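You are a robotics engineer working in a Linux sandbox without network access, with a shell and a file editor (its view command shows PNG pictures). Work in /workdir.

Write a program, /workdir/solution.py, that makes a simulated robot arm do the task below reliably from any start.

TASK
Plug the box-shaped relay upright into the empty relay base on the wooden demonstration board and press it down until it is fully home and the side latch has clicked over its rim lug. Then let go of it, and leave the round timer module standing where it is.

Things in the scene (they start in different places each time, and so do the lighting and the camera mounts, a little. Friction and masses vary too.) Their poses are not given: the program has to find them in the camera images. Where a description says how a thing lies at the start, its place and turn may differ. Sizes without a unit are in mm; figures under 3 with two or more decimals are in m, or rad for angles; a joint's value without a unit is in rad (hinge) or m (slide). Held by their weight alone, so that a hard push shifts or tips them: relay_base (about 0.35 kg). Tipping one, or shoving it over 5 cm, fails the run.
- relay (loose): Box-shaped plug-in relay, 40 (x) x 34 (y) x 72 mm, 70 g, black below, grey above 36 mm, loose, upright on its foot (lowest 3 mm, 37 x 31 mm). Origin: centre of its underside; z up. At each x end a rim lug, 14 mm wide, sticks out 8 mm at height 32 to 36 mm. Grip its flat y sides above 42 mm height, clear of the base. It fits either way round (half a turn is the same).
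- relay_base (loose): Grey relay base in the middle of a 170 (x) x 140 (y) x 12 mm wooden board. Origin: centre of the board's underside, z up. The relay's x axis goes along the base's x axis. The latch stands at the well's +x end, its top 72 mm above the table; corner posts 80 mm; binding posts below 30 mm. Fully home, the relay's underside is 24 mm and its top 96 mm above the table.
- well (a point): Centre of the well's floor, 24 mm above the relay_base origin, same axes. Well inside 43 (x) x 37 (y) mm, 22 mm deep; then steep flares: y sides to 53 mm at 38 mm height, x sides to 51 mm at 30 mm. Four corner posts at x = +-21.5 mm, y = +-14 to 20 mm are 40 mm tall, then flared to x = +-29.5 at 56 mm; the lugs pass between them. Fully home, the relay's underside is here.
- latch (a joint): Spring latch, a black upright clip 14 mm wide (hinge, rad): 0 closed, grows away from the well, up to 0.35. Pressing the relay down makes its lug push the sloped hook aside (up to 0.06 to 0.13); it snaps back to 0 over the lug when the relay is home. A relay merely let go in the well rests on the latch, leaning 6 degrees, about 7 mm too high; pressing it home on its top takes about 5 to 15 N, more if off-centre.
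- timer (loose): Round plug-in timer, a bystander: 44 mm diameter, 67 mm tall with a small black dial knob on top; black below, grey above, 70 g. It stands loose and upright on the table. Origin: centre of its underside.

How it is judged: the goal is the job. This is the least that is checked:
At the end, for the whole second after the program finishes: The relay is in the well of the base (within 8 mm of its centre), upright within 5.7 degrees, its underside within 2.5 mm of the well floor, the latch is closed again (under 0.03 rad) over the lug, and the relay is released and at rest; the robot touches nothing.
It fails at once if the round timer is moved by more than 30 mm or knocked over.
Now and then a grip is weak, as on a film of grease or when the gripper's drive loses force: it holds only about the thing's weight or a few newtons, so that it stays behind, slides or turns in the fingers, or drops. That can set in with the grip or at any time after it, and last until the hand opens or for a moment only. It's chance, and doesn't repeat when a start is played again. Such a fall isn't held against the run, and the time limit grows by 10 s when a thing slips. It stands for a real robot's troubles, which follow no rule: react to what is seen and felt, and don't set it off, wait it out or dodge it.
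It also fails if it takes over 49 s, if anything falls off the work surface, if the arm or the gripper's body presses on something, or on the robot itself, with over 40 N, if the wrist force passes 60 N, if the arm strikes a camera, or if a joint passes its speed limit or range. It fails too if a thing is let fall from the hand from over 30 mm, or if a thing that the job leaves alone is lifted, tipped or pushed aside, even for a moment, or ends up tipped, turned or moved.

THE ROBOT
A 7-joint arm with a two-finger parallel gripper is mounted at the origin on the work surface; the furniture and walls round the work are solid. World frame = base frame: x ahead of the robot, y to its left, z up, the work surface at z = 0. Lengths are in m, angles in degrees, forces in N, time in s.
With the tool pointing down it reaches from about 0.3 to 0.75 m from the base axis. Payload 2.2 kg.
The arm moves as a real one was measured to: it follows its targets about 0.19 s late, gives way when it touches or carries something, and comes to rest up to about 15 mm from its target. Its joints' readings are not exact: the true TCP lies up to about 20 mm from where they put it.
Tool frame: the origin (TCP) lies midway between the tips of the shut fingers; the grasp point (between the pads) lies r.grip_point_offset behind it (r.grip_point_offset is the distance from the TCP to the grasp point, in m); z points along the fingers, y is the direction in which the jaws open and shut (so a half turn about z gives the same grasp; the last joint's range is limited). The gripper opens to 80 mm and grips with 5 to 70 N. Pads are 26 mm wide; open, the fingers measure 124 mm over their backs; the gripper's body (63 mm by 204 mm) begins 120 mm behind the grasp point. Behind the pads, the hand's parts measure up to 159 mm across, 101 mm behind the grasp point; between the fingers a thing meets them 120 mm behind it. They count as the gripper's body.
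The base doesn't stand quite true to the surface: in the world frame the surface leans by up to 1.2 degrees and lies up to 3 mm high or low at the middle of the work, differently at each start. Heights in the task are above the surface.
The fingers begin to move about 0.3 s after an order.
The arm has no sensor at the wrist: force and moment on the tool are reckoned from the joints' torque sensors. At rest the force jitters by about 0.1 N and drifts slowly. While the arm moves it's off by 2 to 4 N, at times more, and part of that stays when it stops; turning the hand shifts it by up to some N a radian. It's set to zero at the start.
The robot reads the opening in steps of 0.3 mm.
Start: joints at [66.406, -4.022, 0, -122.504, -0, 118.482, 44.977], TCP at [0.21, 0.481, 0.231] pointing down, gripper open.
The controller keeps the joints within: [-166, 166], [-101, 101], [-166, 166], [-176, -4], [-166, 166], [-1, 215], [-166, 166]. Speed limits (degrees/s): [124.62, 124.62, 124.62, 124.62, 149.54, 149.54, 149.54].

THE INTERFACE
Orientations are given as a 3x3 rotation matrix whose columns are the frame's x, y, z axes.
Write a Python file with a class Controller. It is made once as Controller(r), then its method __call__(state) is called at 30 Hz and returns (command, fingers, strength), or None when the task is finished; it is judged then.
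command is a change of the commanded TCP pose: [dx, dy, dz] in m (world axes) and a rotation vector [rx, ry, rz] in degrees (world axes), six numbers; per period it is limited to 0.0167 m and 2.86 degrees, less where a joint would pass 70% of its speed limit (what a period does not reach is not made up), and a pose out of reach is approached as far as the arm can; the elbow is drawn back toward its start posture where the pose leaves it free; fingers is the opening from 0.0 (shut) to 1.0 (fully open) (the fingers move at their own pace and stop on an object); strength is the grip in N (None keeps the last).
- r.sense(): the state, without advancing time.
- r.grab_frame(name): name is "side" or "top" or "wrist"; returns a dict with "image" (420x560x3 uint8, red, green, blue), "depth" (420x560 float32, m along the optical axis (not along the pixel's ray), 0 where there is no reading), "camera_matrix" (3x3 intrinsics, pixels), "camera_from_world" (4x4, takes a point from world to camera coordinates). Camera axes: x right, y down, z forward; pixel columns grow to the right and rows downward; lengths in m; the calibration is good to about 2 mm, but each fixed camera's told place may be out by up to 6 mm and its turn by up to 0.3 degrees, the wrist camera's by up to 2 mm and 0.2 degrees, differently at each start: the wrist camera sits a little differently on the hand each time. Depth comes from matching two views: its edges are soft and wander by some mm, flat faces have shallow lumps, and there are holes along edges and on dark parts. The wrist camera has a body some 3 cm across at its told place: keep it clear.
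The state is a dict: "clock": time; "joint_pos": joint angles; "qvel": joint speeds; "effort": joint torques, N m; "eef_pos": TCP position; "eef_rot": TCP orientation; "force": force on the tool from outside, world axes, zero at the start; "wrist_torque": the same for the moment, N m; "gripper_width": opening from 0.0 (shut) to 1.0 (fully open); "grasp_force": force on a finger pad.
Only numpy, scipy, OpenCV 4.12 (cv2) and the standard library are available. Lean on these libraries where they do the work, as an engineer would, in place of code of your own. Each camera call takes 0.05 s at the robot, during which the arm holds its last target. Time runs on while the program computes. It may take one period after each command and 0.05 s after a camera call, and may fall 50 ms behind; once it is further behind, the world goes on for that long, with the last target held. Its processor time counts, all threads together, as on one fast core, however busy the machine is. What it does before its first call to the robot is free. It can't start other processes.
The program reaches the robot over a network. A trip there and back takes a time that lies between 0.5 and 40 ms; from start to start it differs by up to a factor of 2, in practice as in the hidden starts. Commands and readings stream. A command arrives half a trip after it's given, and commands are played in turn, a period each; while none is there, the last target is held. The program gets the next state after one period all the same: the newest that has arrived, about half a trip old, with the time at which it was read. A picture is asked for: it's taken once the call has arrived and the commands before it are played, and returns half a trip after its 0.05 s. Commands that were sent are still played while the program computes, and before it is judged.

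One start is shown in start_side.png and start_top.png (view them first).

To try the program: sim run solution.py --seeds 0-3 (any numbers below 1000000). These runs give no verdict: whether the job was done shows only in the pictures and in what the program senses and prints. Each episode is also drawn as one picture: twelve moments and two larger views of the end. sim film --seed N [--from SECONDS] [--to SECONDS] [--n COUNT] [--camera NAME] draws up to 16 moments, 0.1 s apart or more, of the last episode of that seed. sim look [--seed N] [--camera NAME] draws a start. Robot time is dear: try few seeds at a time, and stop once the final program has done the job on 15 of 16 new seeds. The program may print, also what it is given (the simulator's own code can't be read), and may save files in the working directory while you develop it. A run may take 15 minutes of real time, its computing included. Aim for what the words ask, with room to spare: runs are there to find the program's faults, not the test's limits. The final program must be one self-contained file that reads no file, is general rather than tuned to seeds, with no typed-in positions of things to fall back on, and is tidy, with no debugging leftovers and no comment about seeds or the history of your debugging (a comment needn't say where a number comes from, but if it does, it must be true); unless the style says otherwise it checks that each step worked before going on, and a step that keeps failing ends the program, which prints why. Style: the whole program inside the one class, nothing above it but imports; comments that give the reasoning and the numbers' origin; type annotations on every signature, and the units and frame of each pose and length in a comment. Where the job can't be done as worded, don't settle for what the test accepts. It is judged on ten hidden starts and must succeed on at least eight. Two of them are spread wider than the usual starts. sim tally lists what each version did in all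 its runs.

View /workdir/start_side.png

View /workdir/start_top.png

```bash
cd /workdir; ls -la; sim --help; sim run --help; sim look --help; sim film --help; nproc; python3 -c "import numpy, scipy, cv2, sys; print(sys.version, numpy.__version__, scipy.__version__, cv2.__version__)"; python3 -c "import matplotlib"
```

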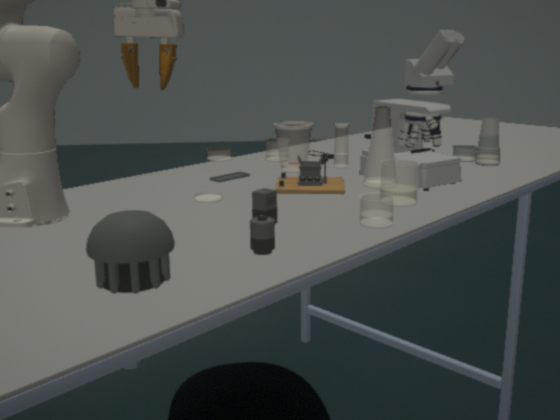

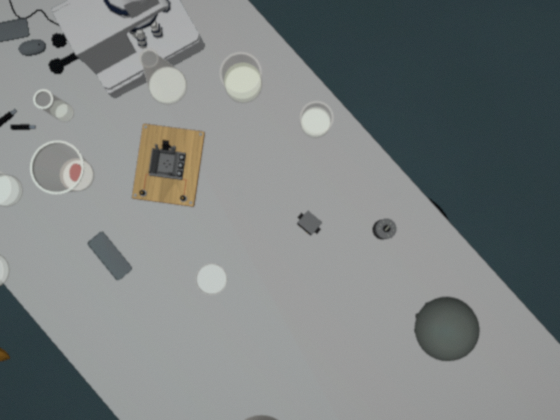

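```text
total 512
drwxr-xr-x  3 agent agent   4096 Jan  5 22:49 .
drwxr-xr-x 23 root  root    4096 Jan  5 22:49 ..
drwxr-xr-x  2 agent agent   4096 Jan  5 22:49 pics
-rw-r--r--  1 agent agent 245045 Jan  1  1970 start_side.png
-rw-r--r--  1 agent agent 264499 Jan  1  1970 start_top.png
usage: sim [-h] {run,look,film,tally} ...

positional arguments:
  {run,look,film,tally}

options:
  -h, --help            show this help message and exit
usage: sim run [-h] [--seeds SEEDS] [--film] program

positional arguments:
  program

options:
  -h, --help     show this help message and exit
  --seeds SEEDS
  --film
usage: sim look [-h] [--seed SEED] [--camera CAMERA]

options:
  -h, --help       show this help message and exit
  --seed SEED
  --camera CAMERA
usage: sim film [-h] [--seed SEED] [--from START] [--to STOP] [--n N]
                [--camera CAMERA]

options:
  -h, --help       show this help message and exit
  --seed SEED
  --from START
  --to STOP
  --n N
  --camera CAMERA
4
3.13.15 (main, Aug  5 2026, 12:25:43) [GCC 15.3.0] 2.3.5 1.16.1 4.12.0
Traceback (most recent call last):
  File "<string>", line 1, in <module>
    import matplotlib
ModuleNotFoundError: No module named 'matplotlib'
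```

```bash
cd /workdir; for s in 1 2 3; do sim look --seed $s; done; sim look --seed 1 --camera wrist; ls -la pics
```

```text
picture: /workdir/pics/look_1.png
picture: /workdir/pics/look_2.png
picture: /workdir/pics/look_3.png
picture: /workdir/pics/look_4.png
total 960
drwxr-xr-x 2 agent agent   4096 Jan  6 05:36 .
drwxr-xr-x 3 agent agent   4096 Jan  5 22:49 ..
-rw-r--r-- 1 agent agent 251954 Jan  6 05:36 look_1.png
-rw-r--r-- 1 agent agent 249264 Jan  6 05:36 look_2.png
-rw-r--r-- 1 agent agent 253081 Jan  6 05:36 look_3.png
-rw-r--r-- 1 agent agent 216714 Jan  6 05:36 look_4.png
```

View /workdir/pics/look_1.png

View /workdir/pics/look_2.png

View /workdir/pics/look_3.png

View /workdir/pics/look_4.png

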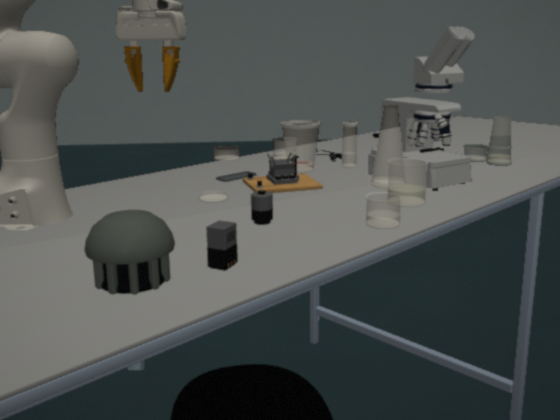

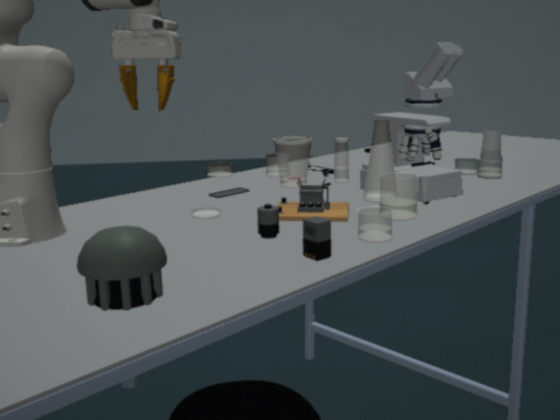

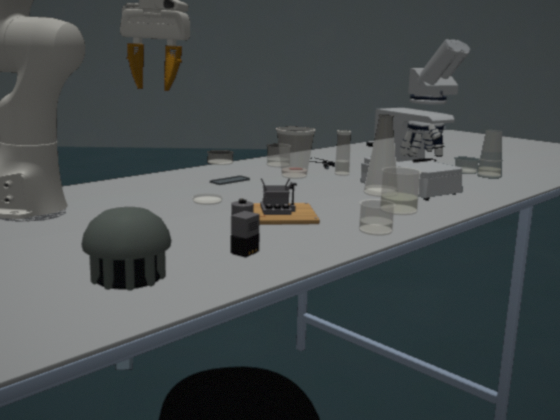

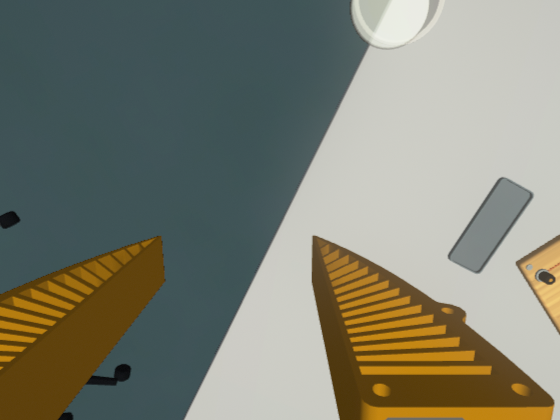

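```bash
cd /workdir; mkdir -p d; cat > probe0.py <<'E'
import numpy as np, pickle, time, os
class Controller:
    def __init__(s,r): s.r=r
    def __call__(s,st):
        fr={n:s.r.grab_frame(n) for n in ("top","side","wrist")}
        fr['st']=st
        k=int(abs(fr['top']['camera_from_world'][0,3])*1e6)
        pickle.dump(fr,open(f'/workdir/d/start_{k}.pkl','wb'))
        np.set_printoptions(precision=4,suppress=True)
        print(k,s.r.grip_point_offset,[a for a in dir(s.r) if a[0]!='_'])
        print(st)
        for n in ("top","side","wrist"):
            print(n,fr[n]['camera_matrix'].ravel(),'\n',np.linalg.inv(fr[n]['camera_from_world']))
        return None
E
sim run probe0.py --seeds 0-1; ls d
```

```text
seed 0: ran (1.57 s)
  peaks (forces smoothed over 0.04 s; joint_speed as a share of its limit): {'wrist_N': 0.04, 'joint_speed': 0.0}
  printed:
    31697 0.0189 ['Unreachable', 'grab_frame', 'grip_point_offset', 'sense']
    {'clock': 0.0, 'joint_pos': array([  66.4057,   -3.9125,    0.0002, -122.47  ,   -0.    ,  118.4699,
             44.9774]), 'qvel': array([-0.1846, -0.0604, -0.1395,  0.0396,  0.1138,  0.3085,  0.0215]), 'effort': array([ -0.1474, -28.5354,  -0.1998,  22.5813,   0.5516,   2.3507,
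             0.0745]), 'eef_pos': array([0.2101, 0.4811, 0.2304]), 'eef_rot': array([[ 0.4003,  0.9164, -0.0006],
           [ 0.9164, -0.4003, -0.0014],
           [-0.0015,  0.    , -1.    ]]), 'force': array([0., 0., 0.]), 'wrist_torque': array([-0.0044, -0.0029, -0.0067]), 'grasp_force': 0.0, 'gripper_width': 1.0012422360248445}
    top [610.739    0.     278.7055   0.     610.739  213.8405   0.       0.
       1.    ] 
     [[ 0.0027 -0.9978  0.0667  0.4446]
     [-1.     -0.002   0.0097 -0.0435]
     [-0.0095 -0.0667 -0.9977  1.3632]
     [ 0.      0.      0.      1.    ]]
    side [632.3035   0.     280.678    0.     632.3035 200.6282   0.       0.
       1.    ] 
     [[ 0.9958 -0.0423  0.0811  0.4088]
     [-0.0883 -0.2126  0.9731 -1.3301]
     [-0.0239 -0.9762 -0.2155  0.3369]
     [ 0.      0.      0.      1.    ]]
    wrist [360.6601   0.     281.0849   0.     360.6601 214.2796   0.       0.
       1.    ] 
     [[ 0.9162 -0.3904 -0.0901  0.2552]
     [-0.4007 -0.8925 -0.207   0.532 ]
     [ 0.0004  0.2258 -0.9742  0.415 ]
     [ 0.      0.      0.      1.    ]]
seed 1: ran (1.56 s)
  peaks (forces smoothed over 0.04 s; joint_speed as a share of its limit): {'wrist_N': 0.02, 'joint_speed': 0.0}
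  printed:
    38317 0.0189 ['Unreachable', 'grab_frame', 'grip_point_offset', 'sense']
    {'clock': 0.0, 'joint_pos': array([  66.4058,   -3.9102,    0.    , -122.4698,    0.    ,  118.4703,
             44.9771]), 'qvel': array([-0.1637,  0.0225,  0.1982,  0.1939,  0.1382,  0.1172,  0.0724]), 'effort': array([ -0.4487, -28.0602,  -0.5058,  22.7291,   0.5643,   2.3982,
             0.0744]), 'eef_pos': array([0.2101, 0.4811, 0.2303]), 'eef_rot': array([[ 0.4003,  0.9164, -0.0006],
           [ 0.9164, -0.4003, -0.0014],
           [-0.0016, -0.    , -1.    ]]), 'force': array([0., 0., 0.]), 'wrist_torque': array([ 0.0066, -0.015 ,  0.0044]), 'grasp_force': 0.0, 'gripper_width': 1.0012422360248445}
    top [610.739    0.     278.7055   0.     610.739  213.8405   0.       0.
       1.    ] 
     [[-0.0192 -0.9995  0.0259  0.4664]
     [-0.9998  0.019  -0.0077 -0.0375]
     [ 0.0072 -0.026  -0.9996  1.3569]
     [ 0.      0.      0.      1.    ]]
    side [632.3035   0.     280.678    0.     632.3035 200.6282   0.       0.
       1.    ] 
     [[ 0.9969 -0.0461  0.0644  0.4324]
     [-0.0741 -0.2587  0.9631 -1.3208]
     [-0.0277 -0.9648 -0.2613  0.3744]
     [ 0.      0.      0.      1.    ]]
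    wrist [360.6601   0.     281.0849   0.     360.6601 214.2796   0.       0.
       1.    ] 
     [[ 0.9162 -0.3904 -0.0901  0.2552]
     [-0.4007 -0.8925 -0.2071  0.532 ]
     [ 0.0004  0.2258 -0.9742  0.415 ]
     [ 0.      0.      0.      1.    ]]
2 run
start_31697.pkl
start_38317.pkl
```

```bash
cd /workdir; sed -i '/print(st)/,/print(n,fr/d' probe0.py; sim run probe0.py --seeds 2-11 | grep -E "seed|Unre"; cat > v.py <<'E'
import numpy as np, cv2, pickle, glob, os
def cloud(f):
    K=f['camera_matrix'];T=np.linalg.inv(f['camera_from_world']);d=f['depth']
    v,u=np.mgrid[:d.shape[0],:d.shape[1]]
    p=np.stack([(u-K[0,2])/K[0,0]*d,(v-K[1,2])/K[1,1]*d,d],-1)
    return p@T[:3,:3].T+T[:3,3]
def hmap(f,lo=-0.02,hi=0.12):
    P=cloud(f);h=np.clip((P[...,2]-lo)/(hi-lo),0,1)
    c=cv2.applyColorMap((h*255).astype(np.uint8),cv2.COLORMAP_TURBO);c[f['depth']==0]=0
    return c
def bgr(f): return np.ascontiguousarray(f['image'][...,::-1])
def starts(): return [pickle.load(open(p,'rb')) for p in sorted(glob.glob('/workdir/d/start_*.pkl'),key=os.path.getmtime)]
E
python3 -c "
from v import *
S=starts()
im=[bgr(s['top']) for s in S]
cv2.imwrite('a.png',np.vstack([np.hstack(im[i:i+3]) for i in (0,3,6,9)]))
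s=S[0]
cv2.imwrite('b.png',np.vstack([np.hstack([bgr(s[n]) for n in ('top','side','wrist')]),np.hstack([hmap(s[n]) for n in ('top','side','wrist')])]))
"
```

View /workdir/a.png

View /workdir/b.png

```text
seed 2: ran (1.57 s)
    27318 0.0189 ['Unreachable', 'grab_frame', 'grip_point_offset', 'sense']
seed 3: ran (1.56 s)
    37171 0.0189 ['Unreachable', 'grab_frame', 'grip_point_offset', 'sense']
seed 4: ran (1.56 s)
    32499 0.0189 ['Unreachable', 'grab_frame', 'grip_point_offset', 'sense']
seed 5: ran (1.53 s)
    35051 0.0189 ['Unreachable', 'grab_frame', 'grip_point_offset', 'sense']
seed 6: ran (1.57 s)
    64668 0.0189 ['Unreachable', 'grab_frame', 'grip_point_offset', 'sense']
seed 7: ran (1.54 s)
    60870 0.0189 ['Unreachable', 'grab_frame', 'grip_point_offset', 'sense']
seed 8: ran (1.53 s)
    41251 0.0189 ['Unreachable', 'grab_frame', 'grip_point_offset', 'sense']
seed 9: ran (1.57 s)
    32866 0.0189 ['Unreachable', 'grab_frame', 'grip_point_offset', 'sense']
seed 10: ran (1.55 s)
    48672 0.0189 ['Unreachable', 'grab_frame', 'grip_point_offset', 'sense']
seed 11: ran (1.54 s)
    46306 0.0189 ['Unreachable', 'grab_frame', 'grip_point_offset', 'sense']
```

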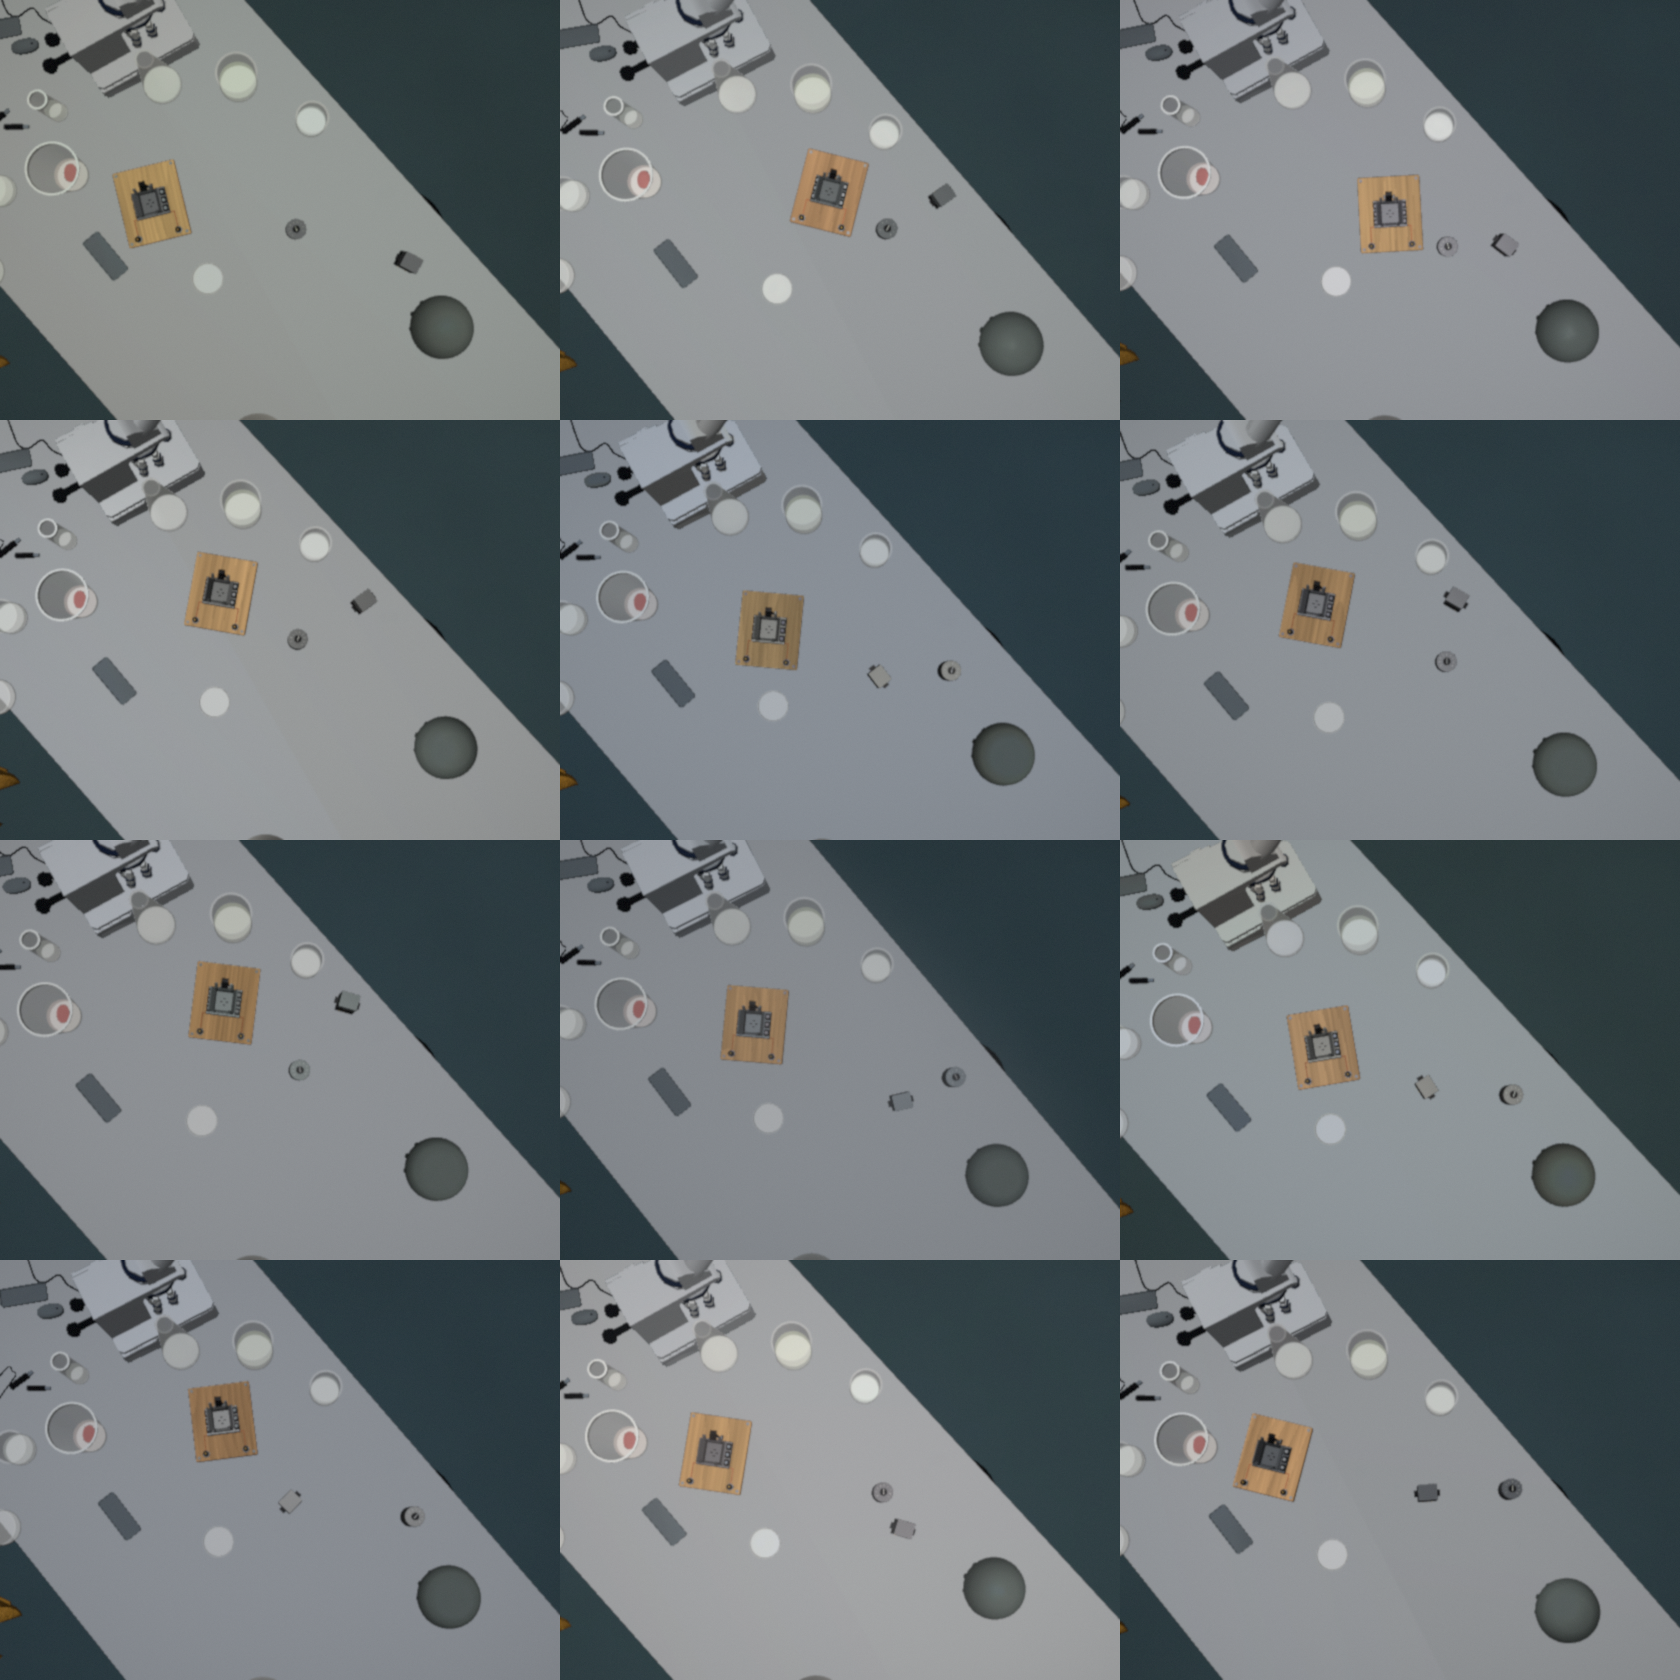

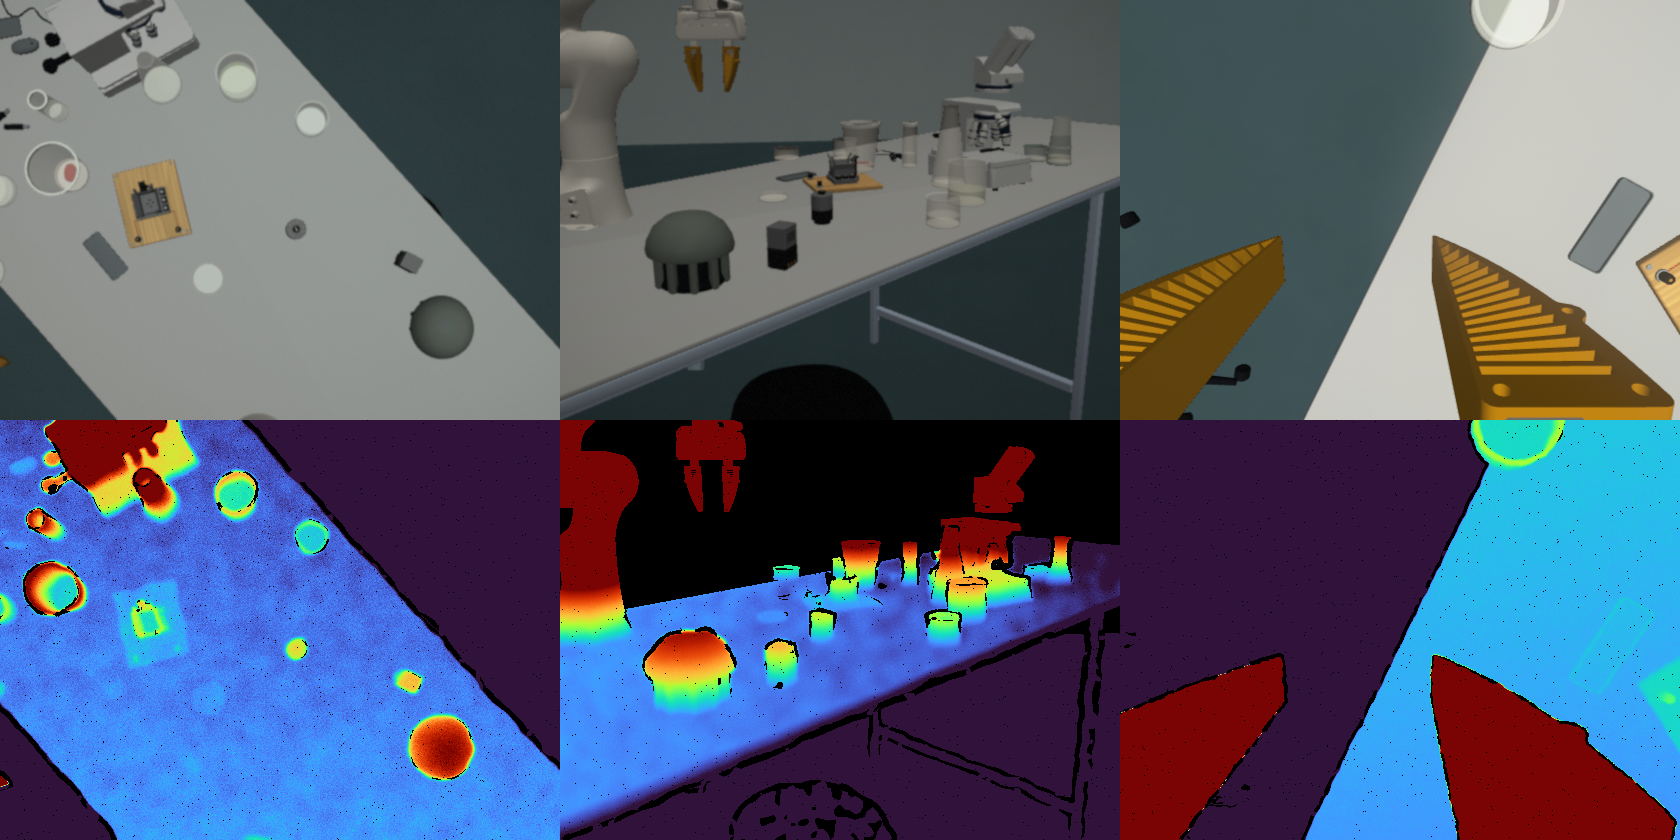

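```bash
cd /workdir; cat > c.py <<'E'
from v import *
from scipy import ndimage as ndi
np.set_printoptions(precision=4,suppress=True)
S=starts();tiles=[]
for i,s in enumerate(S):
    f=s['top'];P=cloud(f);ok=f['depth']>0
    Q=P[::4,::4][ok[::4,::4]];c=np.zeros(3)
    for tol in (.03,.012,.006,.005):
        m=abs(Q[:,2]-Q[:,:2]@c[:2]-c[2])<tol
        c=np.linalg.lstsq(np.c_[Q[m,:2],np.ones(m.sum())],Q[m,2],rcond=None)[0]
    H=np.where(ok,P[...,2]-P[...,:2]@c[:2]-c[2],0)
    L,n=ndi.label(ndi.binary_closing(H>.04))
    g=f['image'].mean(2)
    print(i,c)
    for k in range(1,n+1):
        m=(L==k)&ok
        if not 150<m.sum()<800: continue
        top=np.percentile(H[m],70)
        if not .05<top<.09: continue
        t=m&(H>top-.012)
        r=cv2.minAreaRect(P[t][:,:2].astype(np.float32)*1000)
        cen=P[t].mean(0);inner=t&(np.linalg.norm(P[...,:2]-cen[:2],axis=2)<.012)
        print('   ',m.sum(),cen,round(top,4),np.round(r[1],1),round(r[2]),'contrast',round(np.percentile(g[inner],5)/np.percentile(g[inner],80),2))
        v,u=np.mean(np.nonzero(m),1).astype(int)
        if 24<u<536 and 24<v<396:
            sl=np.s_[v-24:v+24,u-24:u+24]
            tiles.append(cv2.resize(np.vstack([bgr(f)[sl],hmap(f)[sl]]),None,fx=4,fy=4,interpolation=cv2.INTER_NEAREST))
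    hsv=cv2.cvtColor(f['image'],cv2.COLOR_RGB2HSV)
    m=(hsv[...,0]>5)&(hsv[...,0]<30)&(hsv[...,1]>70)&(abs(H-.012)<.012)&ok
    print('   board',cv2.minAreaRect(P[m][:,:2].astype(np.float32)*1000),np.percentile(hsv[m],[5,50,95],axis=0).T.ravel())
tiles=tiles[:24]
cv2.imwrite('a.png',np.vstack([np.hstack(tiles[i:i+8]) for i in (0,8,16)]))
E
python3 c.py
```

View /workdir/a.png

```text
0 [-0.0177  0.0027  0.0091]
Traceback (most recent call last):
  File "/workdir/c.py", line 23, in <module>
    print('   ',m.sum(),cen,round(top,4),np.round(r[1],1),round(r[2]),'contrast',round(np.percentile(g[inner],5)/np.percentile(g[inner],80),2))
                                                                                       ~~~~~~~~~~~~~^^^^^^^^^^^^
IndexError: index -1 is out of bounds for axis 0 with size 0
```

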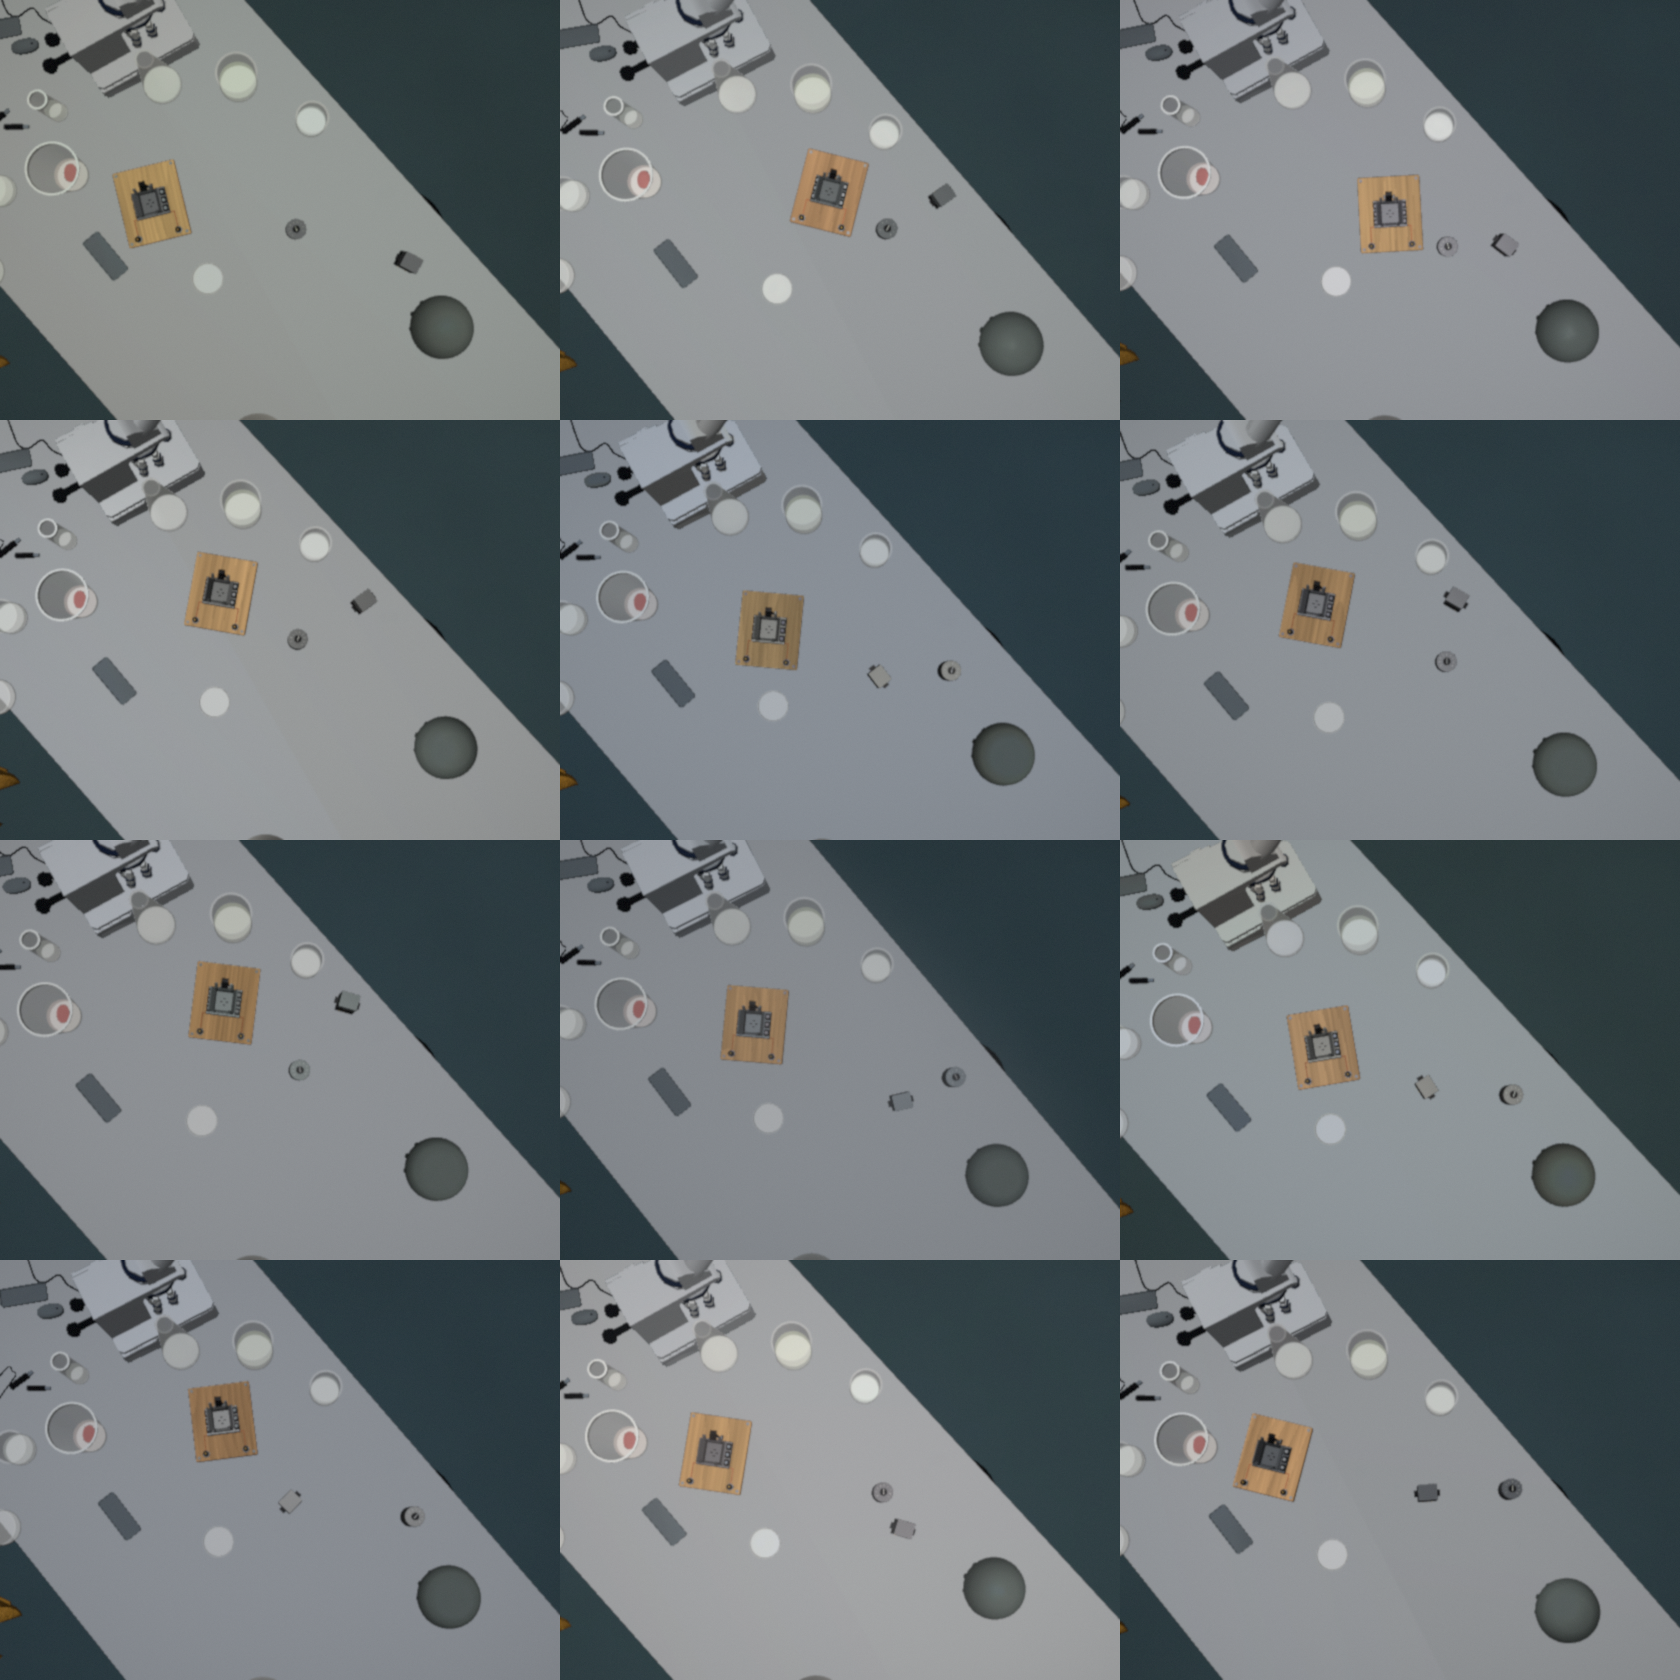

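```bash
cd /workdir; sed -i "s/^        print('   ',m.sum/        if inner.sum()<30: continue\n&/" c.py; python3 c.py
```

View /workdir/a.png

```text
0 [-0.0177  0.0027  0.0091]
    304 [ 0.4683 -0.0842  0.0602] 0.0618 [36.2 39.4] 44 contrast 0.49
    376 [ 0.3947 -0.3211  0.0698] 0.0703 [41.2 33.4] 62 contrast 0.98
   board ((422.7806701660156, 386.9608154296875), (203.06967163085938, 564.454833984375), 34.88671112060547) [ 18.  19.  19.  91. 116. 119. 140. 166. 175.]
1 [-0.001   0.0117  0.0066]
    305 [ 0.5729 -0.252   0.0713] 0.0696 [28.3 38.1] 35 contrast 0.98
    341 [ 0.5009 -0.1324  0.0648] 0.062 [38.2 42.3] 27 contrast 0.5
   board ((583.7259521484375, -8.500267028808594), (138.74537658691406, 168.7133331298828), 75.90217590332031) [ 14.  15.  15.  89. 111. 113. 149. 168. 181.]
2 [ 0.0186  0.002  -0.0129]
    372 [ 0.441  -0.2714  0.0661] 0.0731 [41.8 32.7] 53 contrast 0.97
    297 [ 0.4431 -0.1481  0.054 ] 0.0609 [38.3 37. ] 44 contrast 0.54
   board ((515.6973876953125, -23.152076721191406), (168.47007751464844, 138.4475555419922), 2.4996118545532227) [ 15.  16.  17.  88. 107. 109. 157. 175. 188.]
3 [ 0.005   0.0164 -0.0018]
    327 [ 0.5833 -0.232   0.0645] 0.0692 [31.  43.3] 35 contrast 0.98
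    254 [ 0.5034 -0.0836  0.06  ] 0.0624 [34.  34.1] 42 contrast 0.49
   board ((415.51019287109375, 257.8609924316406), (198.20468139648438, 738.2899169921875), 49.719146728515625) [ 16.  17.  17.  88. 113. 115. 147. 168. 185.]
4 [ 0.0002  0.0173 -0.0023]
    314 [ 0.4395 -0.2855  0.0498] 0.0593 [40.  41.1] 44 contrast 0.51
    293 [ 0.4287 -0.1314  0.0638] 0.0699 [35.2 32.3] 44 contrast 0.99
   board ((374.48736572265625, 275.614501953125), (204.5963592529297, 672.9987182617188), 44.81071472167969) [ 17.  18.  18.  85.  99. 102. 124. 137. 150.]
5 [-0.0129 -0.0017  0.0078]
    309 [ 0.61   -0.1751  0.0684] 0.0698 [42.2 30.9] 44 contrast 0.97
    320 [ 0.4758 -0.1486  0.0602] 0.06 [38.6 40.4] 70 contrast 0.49
   board ((612.0875244140625, 129.99905395507812), (138.7231903076172, 168.20631408691406), 77.73139953613281) [ 15.   16.   17.   90.4 109.  111.  134.  147.  159. ]
6 [ 0.0125  0.0155 -0.0062]
    362 [ 0.6141 -0.2149  0.0678] 0.0712 [40.7 31.6] 76 contrast 0.97
    272 [ 0.4715 -0.1084  0.058 ] 0.062 [38.5 32.1] 89 contrast 0.54
   board ((623.6338500976562, 50.95841979980469), (138.9757537841797, 168.65859985351562), 82.2968978881836) [ 15.  16.  17.  92. 116. 119. 131. 145. 157.]
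7 [-0.0115  0.0012  0.0093]
    301 [ 0.4654 -0.3038  0.065 ] 0.063 [37.3 38.1] 69 contrast 0.56
    297 [ 0.4127 -0.1883  0.0752] 0.0727 [29.4 38.4] 16 contrast 0.98
   board ((575.43115234375, 140.30419921875), (138.2432098388672, 168.27001953125), 86.40599822998047) [ 15.   16.   16.   84.2 101.  103.  135.  146.  156. ]
8 [-0.0085 -0.0025  0.0054]
    306 [ 0.453  -0.1103  0.0695] 0.0692 [37.3 31.9] 24 contrast 0.98
    294 [ 0.4334 -0.2959  0.0598] 0.0595 [37.7 37.6] 47 contrast 0.46
   board ((448.055908203125, 318.425048828125), (197.1871337890625, 636.600341796875), 26.148059844970703) [ 15.  16.  16.  88. 102. 104. 143. 159. 172.]
9 [-0.0116 -0.0083  0.0077]
    301 [ 0.462  -0.0532  0.0723] 0.0712 [27.7 40.9] 49 contrast 0.99
    284 [ 0.4327 -0.3187  0.0642] 0.0607 [31.2 41.4] 15 contrast 0.44
   board ((643.8261108398438, 102.46985626220703), (168.93600463867188, 138.6448211669922), 7.904494285583496) [ 14.  15.  16.  88. 113. 116. 126. 137. 147.]
10 [-0.0142  0.0124  0.0072]
    287 [ 0.4739 -0.1579  0.0588] 0.062 [37.6 35.1] 88 contrast 0.55
    268 [ 0.3926 -0.2003  0.0691] 0.0716 [34.7 30.6] 79 contrast 0.99
   board ((572.0308227539062, 215.14559936523438), (140.85911560058594, 168.60333251953125), 79.81646728515625) [ 15.  16.  17.  87. 109. 112. 158. 177. 188.]
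11 [ 0.0043 -0.0075 -0.0034]
    325 [ 0.5023 -0.2778  0.0604] 0.0617 [36.8 40.8] 0 contrast 0.45
    307 [ 0.4923 -0.0992  0.0712] 0.0734 [29.7 35.7] 0 contrast 0.98
   board ((571.7816162109375, 238.48532104492188), (140.39947509765625, 168.52822875976562), 76.6389389038086) [ 15.  15.  16.  90. 112. 115. 141. 170. 185.]
```

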